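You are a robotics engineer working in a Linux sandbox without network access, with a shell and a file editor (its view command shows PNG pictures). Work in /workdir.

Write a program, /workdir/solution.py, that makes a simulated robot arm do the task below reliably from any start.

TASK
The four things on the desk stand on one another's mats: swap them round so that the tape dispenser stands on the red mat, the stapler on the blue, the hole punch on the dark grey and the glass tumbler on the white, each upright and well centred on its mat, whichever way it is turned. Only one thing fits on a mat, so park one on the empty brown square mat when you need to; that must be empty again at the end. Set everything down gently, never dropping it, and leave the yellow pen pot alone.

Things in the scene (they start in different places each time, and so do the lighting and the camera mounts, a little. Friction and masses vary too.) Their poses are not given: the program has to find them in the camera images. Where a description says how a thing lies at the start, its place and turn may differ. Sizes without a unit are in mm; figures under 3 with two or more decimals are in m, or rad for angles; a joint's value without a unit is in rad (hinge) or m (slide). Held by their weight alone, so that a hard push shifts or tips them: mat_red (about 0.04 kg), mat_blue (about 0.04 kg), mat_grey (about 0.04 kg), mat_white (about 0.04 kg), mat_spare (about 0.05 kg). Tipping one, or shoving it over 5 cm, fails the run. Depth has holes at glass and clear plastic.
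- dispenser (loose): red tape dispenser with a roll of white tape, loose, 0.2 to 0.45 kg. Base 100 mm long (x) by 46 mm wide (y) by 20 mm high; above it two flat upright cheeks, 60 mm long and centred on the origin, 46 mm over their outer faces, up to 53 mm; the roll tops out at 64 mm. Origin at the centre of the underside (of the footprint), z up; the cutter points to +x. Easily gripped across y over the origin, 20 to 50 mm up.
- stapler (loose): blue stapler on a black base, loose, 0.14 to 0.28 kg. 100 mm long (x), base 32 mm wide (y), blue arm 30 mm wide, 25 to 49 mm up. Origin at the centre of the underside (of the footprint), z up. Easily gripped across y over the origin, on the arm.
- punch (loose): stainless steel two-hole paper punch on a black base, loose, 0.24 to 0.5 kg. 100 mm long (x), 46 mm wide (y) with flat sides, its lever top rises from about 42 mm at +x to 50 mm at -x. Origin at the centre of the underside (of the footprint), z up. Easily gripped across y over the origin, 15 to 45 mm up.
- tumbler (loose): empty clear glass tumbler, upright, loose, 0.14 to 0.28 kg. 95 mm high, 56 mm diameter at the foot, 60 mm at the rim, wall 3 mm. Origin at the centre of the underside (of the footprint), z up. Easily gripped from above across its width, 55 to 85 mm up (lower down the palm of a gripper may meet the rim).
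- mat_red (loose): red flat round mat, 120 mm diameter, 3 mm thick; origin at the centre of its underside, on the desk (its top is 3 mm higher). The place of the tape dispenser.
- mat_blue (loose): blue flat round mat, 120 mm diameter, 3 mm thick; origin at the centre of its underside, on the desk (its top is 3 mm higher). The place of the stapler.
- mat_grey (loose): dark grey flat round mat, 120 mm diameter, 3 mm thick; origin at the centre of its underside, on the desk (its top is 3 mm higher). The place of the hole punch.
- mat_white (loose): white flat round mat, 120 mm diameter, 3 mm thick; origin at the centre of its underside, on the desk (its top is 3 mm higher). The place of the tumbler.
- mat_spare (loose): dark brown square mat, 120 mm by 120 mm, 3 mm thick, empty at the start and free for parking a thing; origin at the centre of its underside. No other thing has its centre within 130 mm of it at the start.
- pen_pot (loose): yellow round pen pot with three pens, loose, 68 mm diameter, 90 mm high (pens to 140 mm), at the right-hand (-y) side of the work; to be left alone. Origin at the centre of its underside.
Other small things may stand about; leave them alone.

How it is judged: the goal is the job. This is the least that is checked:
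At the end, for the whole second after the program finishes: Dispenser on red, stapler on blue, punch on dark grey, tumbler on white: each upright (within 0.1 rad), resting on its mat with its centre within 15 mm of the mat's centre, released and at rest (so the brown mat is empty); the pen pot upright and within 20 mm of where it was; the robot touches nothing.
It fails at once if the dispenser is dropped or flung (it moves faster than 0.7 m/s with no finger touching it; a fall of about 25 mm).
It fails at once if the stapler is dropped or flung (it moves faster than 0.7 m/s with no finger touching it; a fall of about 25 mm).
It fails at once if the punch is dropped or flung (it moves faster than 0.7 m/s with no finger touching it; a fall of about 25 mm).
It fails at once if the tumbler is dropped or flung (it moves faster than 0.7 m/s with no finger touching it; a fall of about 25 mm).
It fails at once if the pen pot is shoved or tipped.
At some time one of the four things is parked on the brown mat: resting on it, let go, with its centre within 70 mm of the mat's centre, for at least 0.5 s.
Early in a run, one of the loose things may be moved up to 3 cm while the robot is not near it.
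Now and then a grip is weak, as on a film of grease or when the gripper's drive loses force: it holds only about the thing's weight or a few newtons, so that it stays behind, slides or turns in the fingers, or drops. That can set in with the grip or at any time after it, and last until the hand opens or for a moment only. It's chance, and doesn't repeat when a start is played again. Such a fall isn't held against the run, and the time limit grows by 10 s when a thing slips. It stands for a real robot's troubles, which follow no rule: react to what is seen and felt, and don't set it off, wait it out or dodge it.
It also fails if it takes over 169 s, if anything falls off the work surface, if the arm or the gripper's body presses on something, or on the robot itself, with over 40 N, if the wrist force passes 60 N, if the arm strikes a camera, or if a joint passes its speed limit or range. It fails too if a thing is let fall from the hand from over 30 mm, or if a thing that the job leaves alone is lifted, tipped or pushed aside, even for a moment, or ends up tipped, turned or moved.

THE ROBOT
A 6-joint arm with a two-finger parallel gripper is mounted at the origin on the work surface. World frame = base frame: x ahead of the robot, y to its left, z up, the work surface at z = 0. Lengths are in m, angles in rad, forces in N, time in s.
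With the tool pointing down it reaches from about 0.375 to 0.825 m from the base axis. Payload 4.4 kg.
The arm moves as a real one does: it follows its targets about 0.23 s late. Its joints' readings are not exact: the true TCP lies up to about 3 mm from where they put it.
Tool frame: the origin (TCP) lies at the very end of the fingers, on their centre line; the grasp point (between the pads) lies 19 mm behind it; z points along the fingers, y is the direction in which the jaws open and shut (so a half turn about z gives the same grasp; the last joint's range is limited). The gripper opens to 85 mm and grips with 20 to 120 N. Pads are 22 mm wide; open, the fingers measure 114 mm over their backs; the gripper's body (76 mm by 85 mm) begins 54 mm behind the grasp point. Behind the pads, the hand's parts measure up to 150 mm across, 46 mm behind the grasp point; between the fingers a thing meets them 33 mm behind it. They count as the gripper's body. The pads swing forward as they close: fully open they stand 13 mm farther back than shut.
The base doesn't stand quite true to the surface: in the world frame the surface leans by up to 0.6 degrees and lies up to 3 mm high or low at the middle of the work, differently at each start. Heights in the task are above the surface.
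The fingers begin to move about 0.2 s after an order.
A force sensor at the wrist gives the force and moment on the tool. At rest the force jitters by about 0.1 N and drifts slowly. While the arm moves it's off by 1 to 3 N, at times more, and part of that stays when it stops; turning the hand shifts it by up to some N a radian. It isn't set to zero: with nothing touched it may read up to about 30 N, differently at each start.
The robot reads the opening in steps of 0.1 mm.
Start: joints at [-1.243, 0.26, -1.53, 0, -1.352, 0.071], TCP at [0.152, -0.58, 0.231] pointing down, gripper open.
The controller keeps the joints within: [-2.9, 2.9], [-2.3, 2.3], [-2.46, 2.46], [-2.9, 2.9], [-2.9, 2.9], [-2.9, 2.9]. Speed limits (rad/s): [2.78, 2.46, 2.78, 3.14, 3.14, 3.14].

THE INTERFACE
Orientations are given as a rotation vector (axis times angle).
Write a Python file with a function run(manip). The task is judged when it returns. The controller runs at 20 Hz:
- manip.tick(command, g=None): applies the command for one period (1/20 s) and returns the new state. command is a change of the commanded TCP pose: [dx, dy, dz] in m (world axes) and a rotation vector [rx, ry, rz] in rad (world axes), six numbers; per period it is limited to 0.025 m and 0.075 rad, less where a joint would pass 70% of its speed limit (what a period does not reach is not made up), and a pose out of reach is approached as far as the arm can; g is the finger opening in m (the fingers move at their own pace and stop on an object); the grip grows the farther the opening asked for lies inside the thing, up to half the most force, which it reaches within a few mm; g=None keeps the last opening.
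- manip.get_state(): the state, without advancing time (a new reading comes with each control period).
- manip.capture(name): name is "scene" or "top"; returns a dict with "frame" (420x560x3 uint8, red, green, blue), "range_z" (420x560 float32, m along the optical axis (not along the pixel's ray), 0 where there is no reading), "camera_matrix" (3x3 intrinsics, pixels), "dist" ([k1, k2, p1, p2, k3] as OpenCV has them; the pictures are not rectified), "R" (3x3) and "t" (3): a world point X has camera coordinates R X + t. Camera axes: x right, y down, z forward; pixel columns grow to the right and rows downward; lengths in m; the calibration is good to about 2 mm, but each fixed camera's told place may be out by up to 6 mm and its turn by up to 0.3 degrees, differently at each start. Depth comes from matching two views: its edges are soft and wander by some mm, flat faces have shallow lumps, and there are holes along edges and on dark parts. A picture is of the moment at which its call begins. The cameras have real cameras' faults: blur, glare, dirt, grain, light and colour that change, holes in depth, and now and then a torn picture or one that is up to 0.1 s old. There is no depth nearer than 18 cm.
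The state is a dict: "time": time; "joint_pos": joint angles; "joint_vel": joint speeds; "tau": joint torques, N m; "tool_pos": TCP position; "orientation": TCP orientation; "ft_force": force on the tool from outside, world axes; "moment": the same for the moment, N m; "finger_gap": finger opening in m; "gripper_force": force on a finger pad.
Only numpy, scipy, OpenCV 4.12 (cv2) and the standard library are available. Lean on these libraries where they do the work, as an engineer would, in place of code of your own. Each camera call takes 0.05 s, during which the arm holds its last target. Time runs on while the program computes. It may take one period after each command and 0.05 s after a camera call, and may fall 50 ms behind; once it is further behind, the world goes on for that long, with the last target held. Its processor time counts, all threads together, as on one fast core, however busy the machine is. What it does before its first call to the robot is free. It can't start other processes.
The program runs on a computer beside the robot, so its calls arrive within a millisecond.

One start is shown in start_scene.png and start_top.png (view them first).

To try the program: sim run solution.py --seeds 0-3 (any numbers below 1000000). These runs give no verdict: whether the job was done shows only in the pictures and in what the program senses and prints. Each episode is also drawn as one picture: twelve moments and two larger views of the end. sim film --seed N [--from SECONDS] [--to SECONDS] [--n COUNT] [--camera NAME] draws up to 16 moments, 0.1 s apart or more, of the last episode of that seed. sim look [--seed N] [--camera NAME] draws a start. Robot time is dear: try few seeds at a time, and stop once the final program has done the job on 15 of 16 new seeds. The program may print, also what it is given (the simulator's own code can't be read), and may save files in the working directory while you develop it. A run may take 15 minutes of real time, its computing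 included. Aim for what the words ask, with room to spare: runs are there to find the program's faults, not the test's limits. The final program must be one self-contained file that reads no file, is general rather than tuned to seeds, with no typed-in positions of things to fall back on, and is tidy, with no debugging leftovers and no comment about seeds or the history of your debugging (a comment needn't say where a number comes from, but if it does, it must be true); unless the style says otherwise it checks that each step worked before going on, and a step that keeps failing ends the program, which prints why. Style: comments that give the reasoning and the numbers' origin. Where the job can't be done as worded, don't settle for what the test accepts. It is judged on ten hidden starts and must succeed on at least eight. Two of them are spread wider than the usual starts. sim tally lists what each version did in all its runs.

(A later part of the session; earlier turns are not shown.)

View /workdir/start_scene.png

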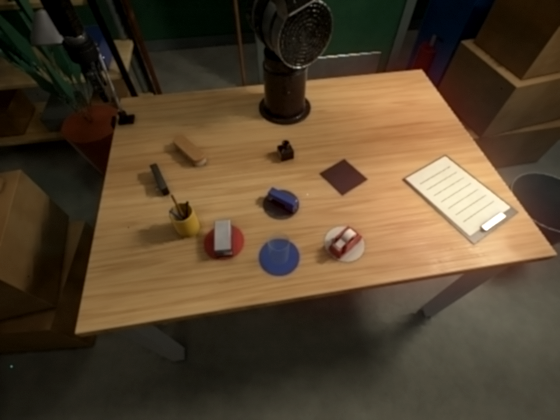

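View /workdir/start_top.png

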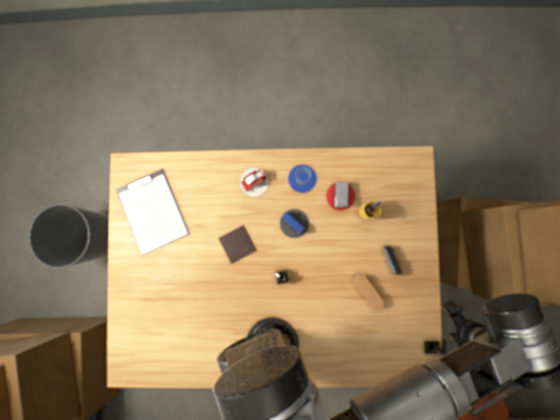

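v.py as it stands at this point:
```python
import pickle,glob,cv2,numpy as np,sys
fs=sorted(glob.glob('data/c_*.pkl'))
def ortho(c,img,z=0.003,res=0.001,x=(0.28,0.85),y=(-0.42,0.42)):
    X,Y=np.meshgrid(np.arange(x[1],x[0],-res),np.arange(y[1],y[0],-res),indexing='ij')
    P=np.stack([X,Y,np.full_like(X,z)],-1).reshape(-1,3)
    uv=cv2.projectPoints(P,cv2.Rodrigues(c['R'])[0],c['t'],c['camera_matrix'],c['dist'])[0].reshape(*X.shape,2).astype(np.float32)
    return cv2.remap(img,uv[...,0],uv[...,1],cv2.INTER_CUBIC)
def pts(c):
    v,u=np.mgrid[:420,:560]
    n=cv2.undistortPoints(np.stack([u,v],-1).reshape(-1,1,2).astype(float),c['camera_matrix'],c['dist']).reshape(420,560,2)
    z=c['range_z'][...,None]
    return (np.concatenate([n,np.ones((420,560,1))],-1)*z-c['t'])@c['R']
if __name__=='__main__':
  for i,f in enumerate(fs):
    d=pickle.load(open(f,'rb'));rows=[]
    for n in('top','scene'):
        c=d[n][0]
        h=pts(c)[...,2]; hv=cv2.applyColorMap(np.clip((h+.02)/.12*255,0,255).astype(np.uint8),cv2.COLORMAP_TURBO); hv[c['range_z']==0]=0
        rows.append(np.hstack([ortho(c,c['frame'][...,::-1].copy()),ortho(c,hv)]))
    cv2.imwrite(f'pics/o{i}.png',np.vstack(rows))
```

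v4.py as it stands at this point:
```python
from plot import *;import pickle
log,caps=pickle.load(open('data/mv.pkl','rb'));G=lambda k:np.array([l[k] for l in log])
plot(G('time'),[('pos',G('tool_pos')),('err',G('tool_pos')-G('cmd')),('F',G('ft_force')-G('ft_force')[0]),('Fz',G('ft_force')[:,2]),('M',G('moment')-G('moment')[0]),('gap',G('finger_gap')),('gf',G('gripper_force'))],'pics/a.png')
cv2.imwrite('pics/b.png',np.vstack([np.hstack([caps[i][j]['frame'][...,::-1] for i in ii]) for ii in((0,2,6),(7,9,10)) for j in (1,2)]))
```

```bash
cd /workdir; cat > solution.py <<'E'
"""Swap four desk things onto their own mats, parking one on the spare mat when needed.

The program is a loop of look, choose one move, make it. Nothing is taken on trust: every
move is chosen from fresh pictures, so a thing that was nudged, slipped or landed off centre
is simply dealt with by a later move. Lengths are in m unless a comment says mm.
"""
from collections import namedtuple

import cv2
import numpy as np
from scipy import sparse
from scipy.ndimage import gaussian_filter1d
from scipy.optimize import least_squares, linear_sum_assignment
from scipy.sparse.csgraph import dijkstra
from scipy.spatial.transform import Rotation

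cv2.setNumThreads(1)  # Time is charged for all threads together, so more of them gain nothing.

# ---------------------------------------------------------------------------------- the job

# Sizes are the task's. The grip height (of the grasp point) lies in the task's advised range
# and keeps the thing's top 8 mm or more from the palm, 33 mm behind the grasp point.
Thing = namedtuple("Thing", "mat length width height grip")
THINGS = {
    "dispenser": Thing("red", 0.100, 0.046, 0.064, 0.039),
    "stapler": Thing("blue", 0.100, 0.030, 0.049, 0.033),
    "punch": Thing("grey", 0.100, 0.046, 0.050, 0.031),
    "tumbler": Thing("white", 0.060, 0.060, 0.095, 0.072),
}
# The solid things as the depth cameras see them: boxes (x from, x to, half width, z from,
# z to) in mm, from the task's sizes, adjusted to depth profiles pooled over many pictures.
SHAPES = {
    "dispenser": [(-50, 50, 23, 0, 20), (-29, 29, 22, 20, 50), (-22, 18, 10, 50, 58),
                  (-14, 10, 10, 58, 63), (29, 49, 13, 20, 42)],
    "stapler": [(-50, 50, 16, 0, 10), (-48, 48, 14, 22, 46)],
    "punch": [(-50, 50, 23, 0, 12), (-46, 0, 22, 12, 47.5), (0, 46, 22, 12, 44)],
}
MAT_RADIUS, MAT_TOP = 0.060, 0.003
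CENTRED = 0.007      # Under half the 15 mm allowed; the rest is left for measuring error.
TIME_LIMIT = 169.0
MOVE_TIME = 22.0     # A long move together with the look that follows it.
TRIES = 4            # Failures in a row of one step before the program gives up.

# ---------------------------------------------------------------------------------- the robot

PERIOD = 0.05
LAG = 0.23           # The arm follows its target this late.
OPEN = 0.085
TIP = 0.019          # From the grasp point to the TCP.
TRAVEL_Z = 0.19      # Fingertips clear the pens (140 mm) by 50 mm.
# Both cameras stand on the robot's right, so from the left the arm hides no mat from them.
LOOKOUT = np.array([0.42, 0.43])

# ---------------------------------------------------------------------------------- the map

# A plan view of the desk within the arm's reach; rows run along x and columns along y.
CELL = 0.0025
GRID_ORIGIN = np.array([0.20, -0.55])
GRID = GRID_ORIGIN + CELL * np.moveaxis(np.mgrid[:250, :440], 0, -1)
MIDDLE = np.array([0.55, 0.0])
CIRCLE = np.linspace(0, 2 * np.pi, 120, endpoint=False)


class Abort(Exception):
    """The job cannot go on."""


class Retry(Exception):
    """A move did not work; the hand is empty and the desk needs a new look."""


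def unit(angle):
    return np.stack([np.cos(angle), np.sin(angle)], -1)


def distance(a, b):
    return np.linalg.norm(a[..., :2] - b[..., :2], axis=-1)


def disc(radius):
    return cv2.getStructuringElement(cv2.MORPH_ELLIPSE, (2 * radius + 1, 2 * radius + 1))


def sample(image, pixels, interpolation=cv2.INTER_LINEAR):
    return cv2.remap(image, pixels, None, interpolation, borderMode=cv2.BORDER_REPLICATE)


def peak(score, near=MIDDLE, radius=np.inf):
    """Place and value of a map's highest score within a radius."""
    score = np.where(distance(GRID, near) < radius, score, -np.inf)
    cell = np.unravel_index(score.argmax(), score.shape)
    return GRID[cell], score[cell]


def outside_box(points, centre, yaw, half_x, half_y):
    """Signed distance of points from a turned rectangle."""
    offset = points[..., :2] - centre[:2]
    x = abs(offset @ unit(yaw)) - half_x
    y = abs(offset @ unit(yaw + np.pi / 2)) - half_y
    return np.hypot(np.maximum(x, 0), np.maximum(y, 0)) + np.minimum(np.maximum(x, y), 0)


def outside_thing(points, name, pose):
    """Signed distance of points from a thing's footprint."""
    thing = THINGS[name]
    if name == "tumbler":
        return distance(points, pose) - thing.width / 2
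    return outside_box(points, pose, pose[2], thing.length / 2, thing.width / 2)


# ---------------------------------------------------------------------------------- cameras

def merge_depth(shots):
    """Median of each pixel's valid readings. Glare holes move between frames and so fill in;
    the holes made by glass stay."""
    depth = np.sort([shot["range_z"] for shot in shots], 0)[::-1]
    count = (depth > 0).sum(0, keepdims=True)
    middle = [np.take_along_axis(depth, np.maximum(k, 0), 0)[0] for k in ((count - 1) // 2, count // 2)]
    return (middle[0] + middle[1]) / 2


class Camera:
    """A fixed camera, placed in the desk's frame: z is the height above the surface."""

    def __init__(self, shots):
        shot = shots[0]
        self.K, self.dist = shot["camera_matrix"], shot["dist"]
        self.R, self.eye = shot["R"], -shot["R"].T @ shot["t"]
        rows, cols = shot["range_z"].shape
        pixels = np.dstack(np.meshgrid(np.arange(cols), np.arange(rows))).astype(np.float32)
        flat = cv2.undistortPoints(pixels.reshape(-1, 1, 2), self.K, self.dist)
        self.own_rays = np.dstack([flat.reshape(rows, cols, 2), np.ones((rows, cols))])

        # Fit the surface (slope in x, slope in y, height at the middle), shedding the things
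        # on it with a band that narrows to twice the depth noise of about 2.5 mm.
        points = (self.eye + self.own_rays[::3, ::3] @ self.R * merge_depth(shots)[::3, ::3, None])
        points = points[(abs(points - np.r_[MIDDLE, 0]) < [0.21, 0.36, 0.025]).all(-1)]
        terms = np.c_[points[:, :2] - MIDDLE, np.ones(len(points))]
        keep = np.ones(len(points), bool)
        for band in (0.010, 0.006, 0.005, 0.005):
            self.plane = np.linalg.lstsq(terms[keep], points[keep, 2], rcond=None)[0]
            keep = abs(terms @ self.plane - points[:, 2]) < band
        self.shift([-self.plane[1], self.plane[0], 0], [0, 0, -self.plane[2]])

    def shift(self, turn, move):
        """Turn the camera about the middle of the desk, then move it."""
        turn, pivot = Rotation.from_rotvec(turn).as_matrix(), np.r_[MIDDLE, 0]
        self.eye = turn @ (self.eye - pivot) + pivot + move
        self.R = self.R @ turn.T
        self.rays = (self.own_rays @ self.R).astype(np.float32)
        self.grid_pixels = [self.project(GRID, z) for z in (MAT_TOP, 0.09)]

    def project(self, xy, z):
        """Pixels of points. Written out because cv2.projectPoints, which also works out
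        Jacobians, is too slow for whole maps; these lenses have radial distortion only."""
        points = np.concatenate([xy, np.broadcast_to(z, xy.shape[:-1])[..., None]], -1)
        points = (points - self.eye) @ self.R.T
        flat = points[..., :2] / points[..., 2:]
        r2 = (flat ** 2).sum(-1, keepdims=True)
        k1, k2, _, _, k3 = self.dist
        flat = flat * (1 + r2 * (k1 + r2 * (k2 + r2 * k3)))
        return (flat * self.K.diagonal()[:2] + self.K[:2, 2]).astype(np.float32)


class View:
    """What one camera shows, merged over a few frames to be rid of grain and torn pictures."""

    def __init__(self, camera, shots):
        self.camera = camera
        frame = np.sort([shot["frame"] for shot in shots], 0)[len(shots) // 2]
        # In logarithms a difference is a ratio, which the strength of the light leaves alone.
        self.colour = np.log(frame.astype(np.float32) + 12)
        self.depth = merge_depth(shots)
        self.hole = self.depth == 0
        height = camera.eye[2] + self.depth * camera.rays[..., 2]
        self.height = np.where(self.hole, 0, height).astype(np.float32)
        self.raised = cv2.dilate((cv2.medianBlur(self.height, 3) > 0.018).astype(np.uint8), disc(1))
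        # Whatever is well above the tumbler's rim is the arm or a pen, and hides what is behind.
        self.hidden = cv2.dilate((self.height > 0.115).astype(np.uint8), disc(3)) > 0

    def edges(self):
        """Plan view of the colour edges at mat level as (cos, sin) of twice their direction.
        Their strength saturates, so a white mat on pale wood counts as much as a blue one."""
        plan = sample(self.colour, self.camera.grid_pixels[0])
        gx = cv2.Sobel(plan, cv2.CV_32F, 0, 1, scale=1 / 8)
        gy = cv2.Sobel(plan, cv2.CV_32F, 1, 0, scale=1 / 8)
        xx, yy, xy = (gx * gx).sum(-1), (gy * gy).sum(-1), (gx * gy).sum(-1)
        flat = 1 - sample(self.raised, self.camera.grid_pixels[0], cv2.INTER_NEAREST)
        return (np.dstack([xx - yy, 2 * xy]) * (flat / (xx + yy + 0.04 ** 2))[..., None]).astype(np.float32)

    def height_map(self):
        """Plan view of the heights, without the arm."""
        arm = cv2.dilate((self.height > 0.17).astype(np.uint8), disc(3)) > 0
        seen = ~self.hole & ~arm
        xy = self.camera.eye[:2] + self.depth[seen, None] * self.camera.rays[seen, :2]
        cells = np.round((xy - GRID_ORIGIN) / CELL).astype(int)
        inside = ((cells >= 0) & (cells < GRID.shape[:2])).all(1)
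        heights = np.zeros(GRID.shape[:2], np.float32)
        np.maximum.at(heights, tuple(cells[inside].T), self.height[seen][inside])
        # A pixel is about 4 mm wide, so some cells get no point: close those gaps.
        return cv2.medianBlur(cv2.morphologyEx(heights, cv2.MORPH_CLOSE, np.ones((3, 3))), 3)


# ---------------------------------------------------------------------------------- mats

def outline_score(edges, points, normals):
    """For every place, the share (up to 1) of an outline that lies along edges."""
    half = 36  # Cells; holds the square mat's half diagonal of 85 mm.
    kernel = np.zeros((2 * half + 1, 2 * half + 1, 2), np.float32)
    np.add.at(kernel, tuple((np.round(points / CELL).astype(int) + half).T), unit(2 * normals) / len(points))
    padded = cv2.copyMakeBorder(edges, half, half, half, half, cv2.BORDER_CONSTANT)
    return cv2.matchTemplate(padded, kernel, cv2.TM_CCORR)


def round_score(edges):
    return outline_score(edges, MAT_RADIUS * unit(CIRCLE), CIRCLE)


def square_score(edges, yaw):
    normals = yaw + np.repeat(np.arange(4) * np.pi / 2, 30)
    along = np.tile(np.linspace(-0.055, 0.055, 30), 4)[:, None]
    return outline_score(edges, MAT_RADIUS * unit(normals) + along * unit(normals + np.pi / 2), normals)


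def fit_round_mat(view, centre):
    """Fit a circle to the strongest edge on each spoke. Returns the centre and the share of
    the rim that agrees with it."""
    radii = np.arange(0.050, 0.0701, 0.001)
    brightness = np.exp(view.colour / 2)
    for _ in range(2):
        pixels = view.camera.project(centre + radii[:, None] * unit(CIRCLE)[:, None], MAT_TOP)
        spokes = cv2.GaussianBlur(sample(brightness, pixels, cv2.INTER_CUBIC), (0, 0), 1.2)
        strength = np.linalg.norm(np.gradient(spokes, axis=1), axis=-1)
        best = strength.argmax(1)
        covered = sample(view.raised, pixels, cv2.INTER_NEAREST)[:, 6:15].any(1)
        good = (best > 1) & (best < len(radii) - 2) & ~covered & (strength.max(1) > 0.06)
        if good.sum() < len(CIRCLE) / 4:
            return centre, 0.0
        rim = (centre + radii[best, None] * unit(CIRCLE))[good]
        # The radius may give a little, since blur moves an edge towards its darker side.
        fit = least_squares(lambda p: np.r_[distance(rim, p) - p[2], 2 * (p[2] - MAT_RADIUS)],
                            np.r_[centre, MAT_RADIUS], loss="cauchy", f_scale=0.001, max_nfev=15)
        centre = fit.x[:2]
    return centre, (abs(fit.fun[:-1]) < 0.002).sum() / len(CIRCLE)


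def mat_colour(view, centre):
    """A round mat's log colour relative to the desk beside it, which is in the same light."""
    def ring(*radii):
        pixels = view.camera.project(centre + np.array(radii)[:, None] * unit(CIRCLE)[:, None], MAT_TOP)
        flat = sample(view.raised, pixels, cv2.INTER_NEAREST) == 0
        return np.median(sample(view.colour, pixels)[flat], 0)
    return ring(0.042, 0.047, 0.052) - ring(0.07, 0.08, 0.09)


# ---------------------------------------------------------------------------------- things

def render_boxes(boxes, eye, rays, pose):
    """Height at which each ray meets a solid thing standing on a mat."""
    axes = Rotation.from_euler("z", pose[2]).as_matrix().astype(np.float32)
    x, y, z = ((eye - [pose[0], pose[1], MAT_TOP]) @ axes * 1000).astype(np.float32)
    rays = rays @ axes
    slope_x, slope_y = rays[..., 0] / rays[..., 2] + 1e-6, rays[..., 1] / rays[..., 2] + 1e-6
    heights = np.zeros(rays.shape[:2], np.float32)
    for x0, x1, half, z0, z1 in boxes:
        a, b = z + (x0 - x) / slope_x, z + (x1 - x) / slope_x
        c, d = z + (-half - y) / slope_y, z + (half - y) / slope_y
        enters = np.minimum(np.minimum(np.maximum(a, b), np.maximum(c, d)), z1)
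        leaves = np.maximum(np.maximum(np.minimum(a, b), np.minimum(c, d)), z0)
        heights = np.maximum(heights, enters * (enters > leaves))
    return heights / 1000 + MAT_TOP


def render_glass(eye, rays, pose):
    """1 where a ray passes through the tumbler's wall, which is where depth has a hole."""
    height = THINGS["tumbler"].height
    slope = rays[..., :2] / rays[..., 2:]
    foot = eye[:2] - pose[:2] + slope * (MAT_TOP - eye[2])
    nearest = np.clip(-(foot * slope).sum(-1) / ((slope ** 2).sum(-1) + 1e-9), 0, height)
    meets = np.linalg.norm(foot + slope * nearest[..., None], axis=-1) < 0.028 + 0.002 * nearest / height
    inside = (np.linalg.norm(foot + slope * height, axis=-1) < 0.027) & (np.linalg.norm(foot, axis=-1) < 0.025)
    return (meets & ~inside).astype(np.float32)


def fit_thing(views, name, pose):
    """Refine (x, y, yaw) by comparing renderings of the upright thing with all the views.
    Returns the pose and the rms misfit as a share of the thing's height (glass: of a hole)."""
    glass = name == "tumbler"
    reach, top, scale = (0.045, 0.10, 1.0) if glass else (0.064, 0.06, 0.045)

    def soften(image):  # The depth's edges are soft by nearly a pixel.
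        return cv2.GaussianBlur(image, (0, 0), 0.8)

    windows, seen, valid = [], [], []
    for view in views:
        outline = view.camera.project(pose[:2] + reach * np.stack([unit(CIRCLE)] * 2), np.array([[0], [top]]))
        col, row, cols, rows = cv2.boundingRect(outline.reshape(-1, 2))
        window = np.s_[max(row, 0):row + rows, max(col, 0):col + cols]
        windows.append((view.camera.eye, cv2.resize(view.camera.rays[window], None, fx=2, fy=2)))
        seen.append((soften(view.hole[window].astype(np.float32)) if glass else view.height[window]).ravel())
        valid.append(~(view.hidden[window] | view.hole[window] & (not glass)).ravel())
    seen, valid = np.concatenate(seen) / scale, np.concatenate(valid)

    def model(p):
        images = [render_glass(*w, p) if glass else render_boxes(SHAPES[name], *w, p) for w in windows]
        images = [cv2.resize(image, None, fx=0.5, fy=0.5, interpolation=cv2.INTER_AREA) for image in images]
        return np.concatenate([soften(image).ravel() for image in images]) / scale

    # Gauss-Newton with probes half a pixel long, as a rendering is stepwise on a finer scale.
    probes = np.diag([0.002, 0.002, 0.05])[:2 if glass else 3]
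    pose = np.array(pose, float)
    for _ in range(6):
        error = seen - model(pose)
        slopes = np.stack([(model(pose + d) - model(pose - d)) / 2 for d in probes])
        weighted = slopes * valid / (1 + (error / 0.5) ** 2)
        step = np.linalg.solve(weighted @ slopes.T + 0.02 * np.eye(len(probes)), weighted @ error)
        pose += np.clip(step, -3, 3) @ probes
        if abs(step).max() < 0.15:
            break
    expected = model(pose)
    body = expected > 0.1
    if (body & valid).sum() < 0.4 * body.sum():
        return pose, np.inf
    return pose, np.sqrt(np.mean((seen - expected)[body & valid] ** 2))


def search_solid(heights, name, near, radius):
    """Rough pose of a solid thing, by matching its plan view at every 15 degrees."""
    half = 26  # Cells; holds the thing and a strip of bare desk round it.
    reach = half + int(radius / CELL)
    centre = np.round((near[:2] - GRID_ORIGIN) / CELL)
    patch = cv2.getRectSubPix(np.minimum(heights, 0.08), (2 * reach + 1,) * 2, tuple(centre[::-1]))
    offsets = CELL * 1000 * np.moveaxis(np.mgrid[-half:half + 1, -half:half + 1], 0, -1)
    found = []
    for yaw in CIRCLE[::5]:
        x, y = offsets @ unit(yaw), abs(offsets @ unit(yaw + np.pi / 2))
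        plan = np.max([z * ((x > x0) & (x < x1) & (y < w)) for x0, x1, w, _, z in SHAPES[name]], 0)
        plan = (plan / 1000 + MAT_TOP).astype(np.float32)
        mask = ((abs(x) < 58) & (y < 35)).astype(np.float32)
        cost, _, cell, _ = cv2.minMaxLoc(cv2.matchTemplate(patch, plan, cv2.TM_SQDIFF, mask=mask))
        found.append((cost / ((plan * mask) ** 2).sum(),
                      *(GRID_ORIGIN + CELL * (centre + cell[::-1] + half - reach)), yaw))
    return np.array(min(found)[1:])


def search_glass(views, near, radius):
    """Rough pose of the tumbler: where its foot and its rim both fall on holes in all views."""
    ring = np.zeros((25, 25), np.float32)
    cv2.circle(ring, (12, 12), 11, 1)  # 11 cells: the middle of the wall.
    holes = sum(sample(view.hole.astype(np.float32), pixels)
                for view in views for pixels in view.camera.grid_pixels)
    return np.r_[peak(cv2.filter2D(holes, -1, ring), near, radius)[0], 0]


class Desk:
    """Where the mats, the things and the clutter are, and how that maps to the robot."""

    MISFIT = 0.24  # Right models fit to about 0.1 to 0.2, wrong ones to 0.25 or worse.
    NUDGE = 0.045  # A thing may be moved 30 mm behind the robot's back; search that and more.

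    def __init__(self, manip):
        self.manip = manip
        self.cameras, self.mats, self.poses = [], {}, {}
        # Cameras' x, y minus the robot's, and its covariance: each camera may be out by 6 mm
        # plus 0.3 degrees, which leaves some 4 mm in their mean.
        self.bias, self.bias_cov = np.zeros(2), np.eye(2) * 0.004 ** 2

    def shoot(self, count):
        return [[self.manip.capture(name) for _ in range(count)] for name in ("top", "scene")]

    def views(self, count):
        return [View(camera, shots) for camera, shots in zip(self.cameras, self.shoot(count))]

    def survey(self):
        """The first look: calibrate the cameras, and find and name everything."""
        shots = self.shoot(5)
        self.cameras = [Camera(s) for s in shots]
        # The task bounds the true surface to 3 mm, about as well as the cameras measure it,
        # so their reading of it is drawn towards zero.
        self.plane = np.mean([camera.plane for camera in self.cameras], 0) * [0.85, 0.85, 0.5]
        views = [View(camera, s) for camera, s in zip(self.cameras, shots)]
        self.find_mats(views)
        views = [View(camera, s) for camera, s in zip(self.cameras, shots)]
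        heights = views[0].height_map()
        fits = [[self.locate(views, heights, name, self.mats[thing.mat], self.NUDGE)
                 for thing in THINGS.values()] for name in THINGS]
        _, mats = linear_sum_assignment([[min(misfit, 1) for _, misfit in row] for row in fits])
        for name, row, mat in zip(THINGS, fits, mats):
            self.poses[name], misfit = row[mat]
            if misfit > self.MISFIT:
                raise Retry(f"the {name} is not to be seen on a mat")
        self.map_clutter(heights)

    def find_mats(self, views):
        """Find the five mats by outline, name the round ones by colour, and use them to bring
        the two cameras into one frame halfway between their own."""
        def both(scores):  # The cameras disagree by up to about 15 mm (6 cells) so far.
            return scores[0] + cv2.dilate(scores[1], disc(6))

        edges = [view.edges() for view in views]
        yaws = np.arange(12) * np.pi / 24
        squares = [[square_score(e, yaw) for e in edges] for yaw in yaws]
        best = np.argmax([both(scores).max() for scores in squares])
        taken, score = peak(both(squares[best]))
        if score < 1.2:  # Of 2; a square mat scores about 1.8 and a round one up to 1.
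            raise Retry("the brown mat is not to be seen")
        self.spare_yaw = yaws[best]
        self.mats["spare"] = np.mean([peak(s, taken, 0.02)[0] for s in squares[best]], 0)

        scores = [round_score(e) for e in edges]
        total, fits = both(scores), []
        for _ in THINGS:
            total[distance(GRID, taken) < 0.1] = 0
            taken, score = peak(total)
            if score < 0.7:  # A mat under a thing scores 1 or more, clutter less than 0.7.
                raise Retry("one of the round mats is not to be seen")
            fits.append([fit_round_mat(view, peak(s, taken, 0.02)[0]) for view, s in zip(views, scores)])
        centres = np.array([[centre for centre, _ in pair] for pair in fits])
        trust = np.array([min(share for _, share in pair) for pair in fits]) + 0.01

        red, green, blue = np.mean([[mat_colour(view, c) for view, c in zip(views, pair)] for pair in centres], 1).T
        likeness = {"red": red - green, "blue": blue - red, "grey": -(red + green + blue) / 3, "white": green}
        _, order = linear_sum_assignment(list(likeness.values()), maximize=True)

        # Least squares for the small turn and the move that take the second camera's mats to
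        # the first's; the last row keeps the turn small should the mats stand close together.
        arm = centres[:, 1] - MIDDLE
        terms = np.array([[[-y, 1, 0], [x, 0, 1]] for x, y in arm]) * trust[:, None, None]
        gaps = (centres[:, 0] - centres[:, 1]) * trust[:, None]
        turn, *move = np.linalg.lstsq(np.r_[terms.reshape(-1, 3), [[0.2, 0, 0]]], np.r_[gaps.ravel(), 0], rcond=None)[0]
        for camera, share in zip(self.cameras, (-0.5, 0.5)):
            camera.shift([0, 0, share * turn], share * np.r_[move, 0])
        self.mats.update(zip(likeness, centres.mean(1)[order]))

    def locate(self, views, heights, name, near, radius):
        if name == "tumbler":
            return fit_thing(views, name, search_glass(views, near, radius))
        return fit_thing(views, name, search_solid(heights, name, near, radius))

    def look(self):
        """Measure everything again, with the arm out of the way."""
        views = self.views(5)
        edges = [view.edges() for view in views]
        rounds = sum(round_score(e) for e in edges)
        for thing in THINGS.values():
            rough, _ = peak(rounds, self.mats[thing.mat], self.NUDGE)
            centres, shares = zip(*[fit_round_mat(view, rough) for view in views])
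            if max(shares) > 0.3:
                self.mats[thing.mat] = np.average(centres, 0, np.square(shares))
        rough, score = peak(sum(square_score(e, self.spare_yaw) for e in edges), self.mats["spare"], self.NUDGE)
        if score > 1:
            self.mats["spare"] = rough

        heights, missing = views[0].height_map(), []
        for name in THINGS:
            pose, misfit = self.locate(views, heights, name, self.poses[name], self.NUDGE)
            if misfit < self.MISFIT:
                self.poses[name] = pose
            else:
                missing.append(name)
        for name in missing:  # Search widely, blind to the others so as not to take one for it.
            others = [outside_thing(GRID, n, self.poses[n]) < 0.005 for n in THINGS if n not in missing]
            pose, misfit = self.locate(views, heights * ~np.any(others, 0), name, self.poses[name], 0.25)
            if misfit > self.MISFIT:
                raise Retry(f"the {name} is not to be seen standing upright")
            self.poses[name] = pose
        self.map_clutter(heights)

    def glance(self):
        """Look past the hovering arm. True if a thing is no longer where it was seen."""
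        views = self.views(3)
        for name, pose in self.poses.items():
            fitted, misfit = fit_thing(views, name, pose)
            if misfit < self.MISFIT and distance(fitted, pose) > 0.006 or 0.4 < misfit < np.inf:
                return True
        return False

    def map_clutter(self, heights):
        """Keep whatever stands on the desk besides the four things."""
        clutter = np.where(heights > 0.015, heights, 0)
        for name, pose in self.poses.items():  # Soft depth edges smear a thing by up to 15 mm.
            clutter[outside_thing(GRID, name, pose) < 0.016] = 0
        solid = cv2.morphologyEx((clutter > 0).astype(np.uint8), cv2.MORPH_OPEN, np.ones((3, 3)))
        # Depth misses most of the thin pens, so all of a tall thing counts as high as they are.
        _, labels = cv2.connectedComponents(solid)
        tall = np.isin(labels, labels[clutter * solid > 0.075])
        self.clutter = np.where(tall, 0.145, clutter * solid)

    def obstacles(self, held):
        """Height map of everything but one thing."""
        heights = self.clutter.copy()
        for name, pose in self.poses.items():
            if name != held:
                under = outside_thing(GRID, name, pose) < 0.001
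                heights[under] = np.maximum(heights[under], THINGS[name].height + MAT_TOP)
        return heights

    def mat_under(self, name):
        """The mat a thing stands on, at least in part, or None."""
        mat = min(self.mats, key=lambda m: distance(self.mats[m], self.poses[name]))
        return mat if distance(self.mats[mat], self.poses[name]) < MAT_RADIUS else None

    def error(self, name):
        return distance(self.poses[name], self.mats[THINGS[name].mat])

    def tcp(self, xy, height):
        """TCP position that puts the grasp point at a height above a mat seen at xy."""
        return np.r_[xy[:2] - self.bias, self.plane @ np.r_[xy[:2] - MIDDLE, 1] + MAT_TOP + height - TIP]

    def learn_bias(self, before, pick, place, after):
        """Use a finished move to calibrate the cameras against the robot (a Kalman update).
        The jaws centre a thing across themselves and keep its offset along themselves, which
        gives two linear equations in the bias. pick and place are the hand's (x, y, yaw)."""
        across, along, along_before = unit(place[2] + np.pi / 2), unit(place[2]), unit(pick[2])
        terms = np.array([across, along - along_before])
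        offset, offset_before = (after - place)[:2], (before - pick)[:2]
        surprise = [offset @ across, offset @ along - offset_before @ along_before] - terms @ self.bias
        spread = terms @ self.bias_cov @ terms.T + np.diag([0.002, 0.003]) ** 2
        if surprise @ np.linalg.solve(spread, surprise) < 16:  # Beyond 4 sigma it slid or was moved.
            gain = self.bias_cov @ terms.T @ np.linalg.inv(spread)
            self.bias = self.bias + gain @ surprise
            # The bias varies over the desk by a millimetre or so, so it is never quite known.
            self.bias_cov = self.bias_cov - gain @ terms @ self.bias_cov + np.eye(2) * 0.0007 ** 2


# ---------------------------------------------------------------------------------- planning

Move = namedtuple("Move", "name mat pick_yaw pick_gap place_yaw place_gap route lift cost")
ROOMY = 0.025  # More clearance than this buys nothing.


def hand_clearance(points, name, centre, yaw, gap):
    """Least room between obstacle points (x, y, height) and the open hand at a thing.
    The fingers are 14.5 mm thick and 22 mm wide; the links above them, 150 mm across when
    fully open, are taken to begin right above the pads and to narrow by less than the gap."""
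    grip = THINGS[name].grip
    parts = [(0.013, gap / 2 + 0.0145, grip - TIP), (0.022, 0.075 - (OPEN - gap) / 5, grip + 0.019),
             (0.043, 0.043, grip + 0.046)]
    return min(outside_box(points[points[:, 2] > bottom - 0.005], centre, yaw, x, y).min(initial=ROOMY)
               for x, y, bottom in parts)


def points_near(obstacles, centre):
    near = (obstacles > 0) & (distance(GRID, centre) < 0.13)
    return np.c_[GRID[near], obstacles[near]]


def wrist_yaws(xy, yaws):
    """Those yaws the last joint can give at a place: it is near zero when the yaw equals the
    bearing from the base, and 2.4 rad leaves 0.5 rad of its range unused."""
    return [yaw for yaw in yaws if abs(yaw - np.arctan2(xy[1], xy[0])) < 2.4]


def plan_hand(desk, obstacles, name, mat, yaw_now):
    """Choose yaw and opening for picking and for placing. Returns them and the least room."""
    pose, goal, width = desk.poses[name], desk.mats[mat], THINGS[name].width
    any_yaw = np.arange(-np.pi, np.pi, np.pi / 12)
    gaps = np.linspace(OPEN, width + 0.012, 5)

    points, picks = points_near(obstacles, pose), []
    for yaw in wrist_yaws(pose, any_yaw if name == "tumbler" else pose[2] + np.pi * np.arange(-3, 3)):
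        for gap in gaps:  # The opening shares the room between the thing and its neighbours.
            outer, inner = hand_clearance(points, name, pose, yaw, gap), (gap - width) / 2
            bearing = abs(yaw - np.arctan2(pose[1], pose[0]))
            score = min(outer, 1.5 * inner) + 0.1 * (outer + inner) - 0.0005 * (abs(yaw - yaw_now) + bearing)
            picks.append((score, yaw, gap, outer))
    _, pick_yaw, pick_gap, pick_room = max(picks)

    # Yaw is free at the goal. Parking turns by a right angle if it can, as that shows the
    # cameras' bias in both directions (see learn_bias); otherwise little turning is best.
    wanted = np.pi / 2 if mat == "spare" else 0
    points, places, place_gap = points_near(obstacles, goal), [], min(OPEN, width + 0.024)
    for yaw in wrist_yaws(goal, pick_yaw + any_yaw):
        room = min(hand_clearance(points, name, goal, yaw, place_gap),
                   outside_thing(points, name, np.r_[goal, yaw]).min(initial=ROOMY))
        places.append((room - 0.002 * abs(abs(yaw - pick_yaw) - wanted), yaw, room))
    _, place_yaw, place_room = max(places)
    return (pick_yaw, pick_gap, place_yaw, place_gap), min(pick_room, place_room)


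def plan_route(obstacles, name, start, goal):
    """A way round the other things rather than over them, so that a thing which slips out has
    a short fall onto bare desk. Returns the route and the lift it needs."""
    thing = THINGS[name]
    # Lift by just more than the fingers overlap the thing: one that slides down then leaves
    # them cleanly as it lands, instead of being dragged along and tipped over.
    low = thing.height - thing.grip + TIP + 0.003
    # The load and the hand as discs, since they turn on the way: (radius, height of underside).
    discs = [(0.040 if name == "tumbler" else 0.056, 0.0), (0.075, thing.grip + 0.019)]

    step = 4  # The search runs on cells of 10 mm.
    nodes = GRID[::step, ::step]
    room = np.min([cv2.distanceTransform((obstacles <= (under and low + under - 0.012)).astype(np.uint8),
                                         cv2.DIST_L2, 5)[::step, ::step] * CELL - radius
                   for radius, under in discs], 0)
    # Keep inside the arm's reach, and no nearer the desk's front edge than the mats are.
    reach = np.linalg.norm(nodes, axis=-1)
    astray = (reach < 0.39) | (reach > 0.78) | (nodes[..., 0] > max(0.72, start[0], goal[0]) + 0.01)
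    toll = 1 + 2 * np.clip(1 - room / 0.045, 0, 1) ** 2 + 12 * (room < 0.010) + 100 * astray

    index = np.arange(toll.size).reshape(toll.shape)
    pairs = [(index[1:], index[:-1]), (index[:, 1:], index[:, :-1]),
             (index[1:, 1:], index[:-1, :-1]), (index[1:, :-1], index[:-1, 1:])]
    a, b = (np.concatenate([pair[k].ravel() for pair in pairs]) for k in (0, 1))
    nodes, toll = nodes.reshape(-1, 2), toll.ravel()
    graph = sparse.csr_matrix((distance(nodes[a], nodes[b]) * (toll[a] + toll[b]), (a, b)), (toll.size,) * 2)
    first, last = distance(nodes, start).argmin(), distance(nodes, goal).argmin()
    _, towards_goal = dijkstra(graph, directed=False, indices=last, return_predecessors=True)
    chain = [first]
    while chain[-1] != last:
        chain.append(towards_goal[chain[-1]])

    # Round the corners; mirroring the route through its ends keeps those in place.
    route = np.vstack([start[:2], nodes[chain[1:-1]], goal])
    route = np.pad(route, ((10, 10), (0, 0)), "reflect", reflect_type="odd")
    route = gaussian_filter1d(route, 2.5, axis=0)[10:-10]

    # Go over, with 15 mm to spare, whatever the route still passes within 6 mm of.
    taken = obstacles > 0
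    apart = distance(GRID[taken][:, None], route).min(1)
    lift = max(obstacles[taken][apart < radius + 0.006].max(initial=0) + 0.015 - under for radius, under in discs)
    return route, max(lift, low)


def plan_move(desk, name, mat, yaw_now):
    obstacles = desk.obstacles(name)
    hand, room = plan_hand(desk, obstacles, name, mat, yaw_now)
    route, lift = plan_route(obstacles, name, desk.poses[name], desk.mats[mat])
    # The cost only ranks moves: tight fits count most, then height, then length. The tumbler
    # leaves the least room between the fingers and tips most easily, so it goes last.
    cost = (100 * max(0.012 - room, 0) + 10 * lift + distance(route[1:], route[:-1]).sum()
            + 1.0 * (name == "tumbler"))
    return Move(name, mat, *hand, route, lift, cost)


def choose_move(desk, yaw_now, fussy):
    """The next move, or None when every thing is centred on its own mat."""
    def free(mat, name):
        return all(outside_thing(desk.mats[mat], other, desk.poses[other]) > 0.035
                   for other in THINGS if other != name)

    away = [name for name in THINGS if desk.mat_under(name) != THINGS[name].mat]
    strays = [name for name in away if desk.mat_under(name) is None]

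    def home(names):
        return [(name, THINGS[name].mat) for name in names if free(THINGS[name].mat, name)]

    def park(names):
        return [(name, "spare") for name in names if free("spare", name)]

    off_centre = [name for name in THINGS if desk.error(name) > (CENTRED if fussy else 0.012)]
    options = home(strays) or park(strays) or home(away) or park(away) or home(off_centre)
    if not options and off_centre:
        raise Abort("no mat is free for the " + " or the ".join(off_centre))
    return min((plan_move(desk, *option, yaw_now) for option in options), key=lambda m: m.cost, default=None)


# ---------------------------------------------------------------------------------- the arm

class Arm:
    """The hand, pointing down, as a pose (x, y, z, yaw)."""

    def __init__(self, manip):
        self.manip = manip
        self.log = [manip.get_state()]
        self.target = self.pose()

    @property
    def state(self):
        return self.log[-1]

    def pose(self):
        yaw = Rotation.from_rotvec(self.state["orientation"]).as_euler("xyz")[2]
        joints = self.state["joint_pos"]
        turns = np.round((joints[0] - joints[5] - yaw) / (2 * np.pi))  # Yaw is joint 1 less joint 6.
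        return np.r_[self.state["tool_pos"], yaw + 2 * np.pi * turns]

    def force(self, periods):
        return np.mean([state["ft_force"] for state in self.log[-periods:]], 0)

    def tick(self, target=None, gap=None):
        step = np.zeros(4) if target is None else target - self.target
        step /= max(1, np.linalg.norm(step[:3]) / 0.024, abs(step[3]) / 0.07)  # The controller's limits.
        self.log.append(self.manip.tick([*step[:3], 0, 0, step[3]], gap))
        self.target = self.target + step

    def wait(self, seconds, gap=None):
        for _ in range(round(seconds / PERIOD)):
            self.tick(gap=gap)

    def halt(self):
        """Take back the lead that the target has over the lagging arm."""
        here = self.pose()
        while abs(here - self.target).max() > 1e-6:
            self.tick(here)

    def follow(self, path, speed, gap=None, stop=None, ramp=0.4):
        """Run along poses at a speed, with smooth ramps; turning is held to 1 rad/s, which keeps
        the last joint under 70% of its limit. False if the stop condition came true."""
        path = np.vstack([self.target, path])
        steps = np.diff(path, axis=0)
        clock = np.r_[0, np.cumsum(np.maximum(np.linalg.norm(steps[:, :3], axis=1) / speed, abs(steps[:, 3])))]
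        rates = np.convolve(np.ones(int(clock[-1] / PERIOD) + 1), np.hanning(round(ramp / PERIOD) + 3)[1:-1])
        for moment in np.cumsum(rates) / rates.sum() * clock[-1]:
            self.tick(np.array([np.interp(moment, clock, column) for column in path.T]), gap)
            if stop and stop():
                return False
        return True

    def to_height(self, z, speed, **options):
        return self.follow(np.r_[self.target[:2], z, self.target[3]], speed, **options)

    def travel(self, xy, yaw, gap=None):
        """Cross the desk above everything, on an arc about the base so as to stay in reach."""
        if self.target[2] < TRAVEL_Z - 0.01:
            self.to_height(TRAVEL_Z, 0.25)
        ends = [[np.hypot(*p[:2]), np.arctan2(p[1], p[0]), *p[2:]] for p in (self.target, [*xy, TRAVEL_Z, yaw])]
        arc = np.linspace(*ends, 20)
        goal = np.c_[arc[:, :1] * unit(arc[:, 1]), arc[:, 2:]]
        self.follow(goal, 0.42, gap, ramp=0.5)
        self.wait(0.35)
        for _ in range(TRIES):  # What the controller cuts from a step is lost: make it up.
            if (abs(self.pose() - goal[-1]) < [0.004, 0.004, 0.006, 0.03]).all():
                return
            self.wait(0.3)
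            self.target = self.pose()
            self.follow(goal[-1], 0.2)
            self.wait(0.4)
        raise Abort(f"the arm does not get to {np.round(goal[-1], 3)}")

    def stand_aside(self):
        """Go to the lookout, turning the hand only as far as the last joint's range asks."""
        bearing = np.arctan2(LOOKOUT[1], LOOKOUT[0])
        self.travel(LOOKOUT, np.clip(self.target[3], bearing - 2.0, bearing + 0.7))


# ---------------------------------------------------------------------------------- one move

class Carry:
    """One move of one thing, each step checked by the finger gap and the wrist force."""

    def __init__(self, arm, desk, move):
        self.arm, self.desk, self.move = arm, desk, move
        self.name, self.thing = move.name, THINGS[move.name]
        self.before = desk.poses[move.name].copy()

    def run(self):
        self.reach()
        self.grip()
        self.lift()
        self.cross()
        self.set_down()

    def rest_z(self):
        """TCP height at which the held thing would stand on a mat right here."""
        return self.desk.tcp(self.arm.target[:2] + self.desk.bias, self.thing.grip)[2]

    def load(self, periods=4):
        """Weight that the hand bears."""
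        return self.tare[2] - self.arm.force(periods)[2]

    def empty(self):
        """The fingers are told to close 8 mm inside the thing, so they show when it is gone."""
        return self.arm.state["finger_gap"] < self.held_gap - 0.005

    def fail(self, reason):
        """Let go (the thing is on the desk by now), back off and ask for a new look."""
        self.arm.wait(0.6, self.move.place_gap)
        self.arm.to_height(TRAVEL_Z, 0.2)
        raise Retry(reason)

    def reach(self):
        arm, desk = self.arm, self.desk
        grasp = np.r_[desk.tcp(self.before, self.thing.grip), self.move.pick_yaw]
        arm.travel(grasp[:2], grasp[3], self.move.pick_gap)
        free = arm.force(3)
        if desk.glance():
            raise Retry("something has moved since the last look")

        def bumped():  # Moving alone puts the reading out by up to about 3 N.
            return np.linalg.norm(arm.force(1) - free) > 7

        # Open fingertips stand up to 13 mm above the TCP, so they are still clear of the top
        # when the fast part ends; the slow part can stop before a bump grows hard.
        above = grasp[2] + TIP - self.thing.grip + self.thing.height + 0.003
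        if not (arm.to_height(above, 0.2, stop=bumped) and arm.to_height(grasp[2], 0.05, stop=bumped, ramp=0.2)):
            arm.halt()
            arm.to_height(TRAVEL_Z, 0.15)
            raise Retry(f"the hand met something on the way down to the {self.name}")
        arm.wait(0.4)
        self.tare = arm.force(3)

    def grip(self):
        """Close at 60 mm/s, under half the fingers' own pace, to ease the thing into line."""
        arm, shut = self.arm, self.thing.width - 0.008
        for gap in np.r_[np.arange(self.move.pick_gap, shut, -0.003), shut]:
            arm.tick(gap=gap)
        arm.wait(0.45)
        self.held_gap, self.pick = arm.state["finger_gap"], arm.pose()[[0, 1, 3]]
        if abs(self.held_gap - self.thing.width) > 0.005:
            self.fail(f"the fingers closed to {self.held_gap * 1000:.0f} mm, not on the {self.name}'s sides")

    def lift(self):
        arm = self.arm
        arm.to_height(self.rest_z() + self.move.lift, 0.08, ramp=0.3)
        arm.wait(0.4)
        self.weight = self.load()
        if self.empty():
            self.fail(f"the {self.name} stayed behind")

    def cross(self):
        arm, move = self.arm, self.move
        covered = np.r_[0, np.cumsum(distance(move.route[1:], move.route[:-1]))] + 1e-9
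        yaws = move.pick_yaw + (move.place_yaw - move.pick_yaw) * covered / covered[-1]
        path = [np.r_[self.desk.tcp(xy, self.thing.grip + move.lift), yaw] for xy, yaw in zip(move.route, yaws)]
        # At 0.16 m/s a thing that falls has under a third of the energy needed to tip it over.
        arm.follow(path, 0.16, stop=self.empty, ramp=0.5)
        arm.wait(0.35)
        self.desk.poses[self.name] = np.r_[arm.pose()[:2] + self.desk.bias, self.before[2]]
        if self.empty():
            self.fail(f"the {self.name} slipped out of the fingers")

    def set_down(self):
        arm = self.arm
        rest, hanging = self.rest_z(), arm.force(3)[2]

        def touched():
            return arm.force(1)[2] - hanging > self.weight + 1.5

        if arm.to_height(rest + 0.008, 0.03, stop=touched, ramp=0.2):
            if arm.to_height(rest - 0.012, 0.010, stop=touched, ramp=0.05):
                raise Abort("no contact")
        arm.halt()
        arm.wait(0.1)
        self.place = arm.pose()[[0, 1, 3]]
        print(f"  {self.name}: weight {self.weight:.1f} gap {self.held_gap*1e3:.1f} dz {(arm.pose()[2]-rest)*1e3:.1f}")
        arm.wait(0.5, self.move.place_gap)


def persist(step):
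    """Repeat a look that fails: the next pictures may be better."""
    for _ in range(TRIES):
        try:
            return step()
        except Retry as trouble:
            reason = str(trouble)
    raise Abort(reason)


def swap(arm, desk):
    persist(desk.survey)
    failures = 0
    while True:
        left = TIME_LIMIT - arm.manip.get_state()["time"]
        move = choose_move(desk, arm.target[3], fussy=left > 2 * MOVE_TIME)
        if move is None:
            return
        print(f"{TIME_LIMIT - left:5.1f} s: {move.name} to the {move.mat} mat, lift {move.lift*1e3:.0f} cost {move.cost:.2f}")
        carry = Carry(arm, desk, move)
        try:
            carry.run()
            failures = 0
        except Retry as trouble:
            failures += 1
            print(f"         {trouble}")
            if failures == TRIES:
                raise Abort(f"{TRIES} moves in a row failed, the last because {trouble}")
        arm.stand_aside()
        persist(desk.look)
        if not failures:
            desk.learn_bias(carry.before, carry.pick, carry.place, desk.poses[move.name])
            print("   err", (desk.poses[move.name][:2]-desk.mats[move.mat]).round(4)*1e3, "bias", desk.bias.round(4)*1e3)


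def run(manip):
    arm, desk = Arm(manip), Desk(manip)
    try:
        swap(arm, desk)
    except Abort as reason:
        print(f"Stopped: {reason}.")
        return
    print("Done; off centre by " + ", ".join(f"{name} {desk.error(name) * 1000:.1f} mm" for name in THINGS))
E
cat > dev.py <<'E'
import sys,pickle,time,os,traceback
sys.path.insert(0,'/workdir')
src=open('/workdir/solution.py').read(); S={'__name__':'sol'}; exec(compile(src,'solution.py','exec'),S)
class W:
    def __init__(s,m): s.m=m; s.log=[]; s.caps=[]
    def get_state(s): return s.m.get_state()
    def tick(s,c,g=None):
        r=s.m.tick(c,g); s.log.append(dict(r,c=c,g=g)); return r
    def capture(s,n):
        r=s.m.capture(n); s.caps.append((s.log[-1]['time'] if s.log else 0,n,r)); return r
def run(m):
    w=W(m)
    try: S['run'](w)
    except Exception: traceback.print_exc(file=sys.stdout)
    finally:
        fn='/workdir/data/r_%d.pkl'%(time.time()*1000%1e8); print(fn); pickle.dump((w.log,w.caps),open(fn,'wb'))
E
cat > t3.py <<'E'
from solution import *; import pickle,glob,time
np.set_printoptions(precision=2,suppress=True,linewidth=200)
class M:
    def __init__(s,d): s.d=d;s.i=0
    def capture(s,n): s.i+=1; return s.d[n][s.i%6]
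ims=[]
for f in sorted(glob.glob('data/c_*.pkl')):
    d=Desk(M(pickle.load(open(f,'rb')))); T=[time.process_time()]
    d.survey();T+=[time.process_time()];d.look();T+=[time.process_time()];g=d.glance();T+=[time.process_time()]
    v=d.views(5); mf=np.array([fit_thing(v,n,p)[1] for n,p in d.poses.items()])
    im=cv2.cvtColor((255-d.obstacles(None)*1500).clip(0,255).astype(np.uint8),cv2.COLOR_GRAY2BGR)
    px=lambda p:tuple(((p[:2]-GRID_ORIGIN)/CELL).astype(int)[::-1].tolist())
    for k,c in d.mats.items(): cv2.circle(im,px(c),24,dict(red=(0,0,255),blue=(255,0,0),grey=(0,0,0),white=(200,200,200),spare=(0,150,150))[k])
    s=str({n[:4]:d.mat_under(n) for n in THINGS});o=[]
    while True:
        t=time.process_time();m=choose_move(d,0,True)
        if m is None:break
        if not o:T+=[T[-1]+time.process_time()-t]
        o.append('%s %.0f/%.0f/%.0f'%(m.name[:4],m.lift*1e3,m.pick_gap*1e3,1e3*plan_hand(d,d.obstacles(m.name),m.name,m.mat,0)[1]))
        cv2.polylines(im,[np.array([px(p) for p in m.route])],False,(0,160,0) if m.lift<.05 else (255,0,255))
        d.poses[m.name]=np.r_[d.mats[m.mat],m.place_yaw]
    print(s,g,mf,np.diff(T),o); ims.append(im[::-1,::-1])
cv2.imwrite('pics/a.png',np.vstack([np.hstack(ims[i:i+4]) for i in range(0,16,4)]))
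E
OMP_NUM_THREADS=1 python3 t3.py
```

View /workdir/pics/a.png

```text
{'disp': 'grey', 'stap': 'white', 'punc': 'red', 'tumb': 'blue'} False [0.11 0.11 0.12 0.08] [1.38 0.37 0.09 0.09] ['punc 41/85/25', 'disp 47/85/25', 'punc 41/85/25', 'stap 38/85/25', 'tumb 45/85/25', 'stap 38/85/25']
{'disp': 'grey', 'stap': 'white', 'punc': 'blue', 'tumb': 'red'} False [0.11 0.12 0.13 0.1 ] [1.4  0.44 0.09 0.08] ['punc 41/78/23', 'stap 38/85/25', 'tumb 45/85/25', 'disp 47/85/25', 'punc 82/85/25']
{'disp': 'white', 'stap': 'grey', 'punc': 'blue', 'tumb': 'red'} False [0.12 0.11 0.11 0.1 ] [1.38 0.36 0.1  0.08] ['punc 41/85/25', 'stap 38/85/25', 'punc 41/85/25', 'disp 47/85/25', 'tumb 45/85/25', 'disp 47/85/25']
{'disp': 'grey', 'stap': 'white', 'punc': 'blue', 'tumb': 'red'} False [0.12 0.14 0.12 0.09] [1.33 0.41 0.09 0.09] ['disp 47/85/25', 'punc 41/85/20', 'stap 38/85/25', 'tumb 45/85/25', 'disp 47/85/25']
{'disp': 'grey', 'stap': 'white', 'punc': 'red', 'tumb': 'blue'} False [0.14 0.08 0.13 0.08] [1.36 0.39 0.11 0.07] ['stap 38/85/25', 'tumb 45/85/25', 'stap 38/85/25', 'disp 47/85/25', 'punc 41/85/25', 'disp 47/85/25']
{'disp': 'grey', 'stap': 'white', 'punc': 'red', 'tumb': 'blue'} False [0.13 0.1  0.11 0.09] [1.37 0.38 0.08 0.09] ['disp 47/85/25', 'punc 41/85/25', 'disp 47/85/25', 'stap 61/85/25', 'tumb 45/85/25', 'stap 38/85/25']
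{'disp': 'grey', 'stap': 'white', 'punc': 'red', 'tumb': 'blue'} False [0.12 0.09 0.15 0.09] [1.34 0.36 0.08 0.07] ['stap 38/74/25', 'tumb 45/85/25', 'stap 38/85/25', 'punc 41/85/25', 'disp 47/85/25', 'punc 41/85/25']
{'disp': 'white', 'stap': 'grey', 'punc': 'blue', 'tumb': 'red'} False [0.13 0.11 0.1  0.08] [1.36 0.36 0.1  0.09] ['punc 41/85/25', 'stap 38/85/25', 'punc 41/78/25', 'disp 47/85/25', 'tumb 45/85/25', 'disp 47/85/25']
{'disp': 'white', 'stap': 'grey', 'punc': 'blue', 'tumb': 'red'} False [0.12 0.1  0.11 0.07] [1.33 0.37 0.09 0.09] ['disp 47/85/25', 'tumb 45/85/25', 'disp 47/85/25', 'stap 38/42/10', 'punc 41/85/25', 'stap 38/85/25']
{'disp': 'white', 'stap': 'grey', 'punc': 'red', 'tumb': 'blue'} False [0.12 0.12 0.16 0.1 ] [1.35 0.38 0.08 0.09] ['stap 38/85/25', 'punc 113/85/25', 'disp 47/85/25', 'tumb 45/85/25', 'stap 38/85/25']
{'disp': 'grey', 'stap': 'white', 'punc': 'red', 'tumb': 'blue'} False [0.15 0.11 0.09 0.1 ] [1.42 0.39 0.09 0.08] ['stap 38/85/25', 'tumb 45/85/25', 'stap 38/85/25', 'punc 41/85/25', 'disp 55/85/25', 'punc 41/85/25']
{'disp': 'grey', 'stap': 'white', 'punc': 'red', 'tumb': 'blue'} False [0.11 0.1  0.11 0.08] [1.3  0.39 0.09 0.08] ['stap 38/85/25', 'tumb 45/85/25', 'stap 38/85/25', 'punc 41/78/25', 'disp 47/85/25', 'punc 41/85/25']
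{'disp': 'grey', 'stap': 'white', 'punc': 'red', 'tumb': 'blue'} False [0.09 0.17 0.11 0.1 ] [1.36 0.39 0.09 0.08] ['stap 38/85/25', 'tumb 45/85/25', 'stap 38/85/25', 'disp 47/85/25', 'punc 63/85/25', 'disp 47/85/25']
{'disp': 'white', 'stap': 'grey', 'punc': 'blue', 'tumb': 'red'} False [0.11 0.11 0.1  0.09] [1.43 0.41 0.1  0.07] ['stap 38/85/25', 'punc 41/85/25', 'stap 38/85/25', 'disp 47/85/25', 'tumb 45/85/25', 'disp 47/85/25']
{'disp': 'white', 'stap': 'grey', 'punc': 'red', 'tumb': 'blue'} False [0.12 0.11 0.13 0.07] [1.28 0.37 0.08 0.09] ['punc 41/85/25', 'disp 47/85/25', 'tumb 45/85/25', 'stap 38/85/25', 'punc 41/85/25']
{'disp': 'white', 'stap': 'grey', 'punc': 'red', 'tumb': 'blue'} False [0.13 0.1  0.13 0.12] [1.34 0.37 0.09 0.08] ['stap 38/85/25', 'punc 41/85/25', 'disp 47/85/25', 'tumb 45/85/25', 'stap 38/85/25']
```

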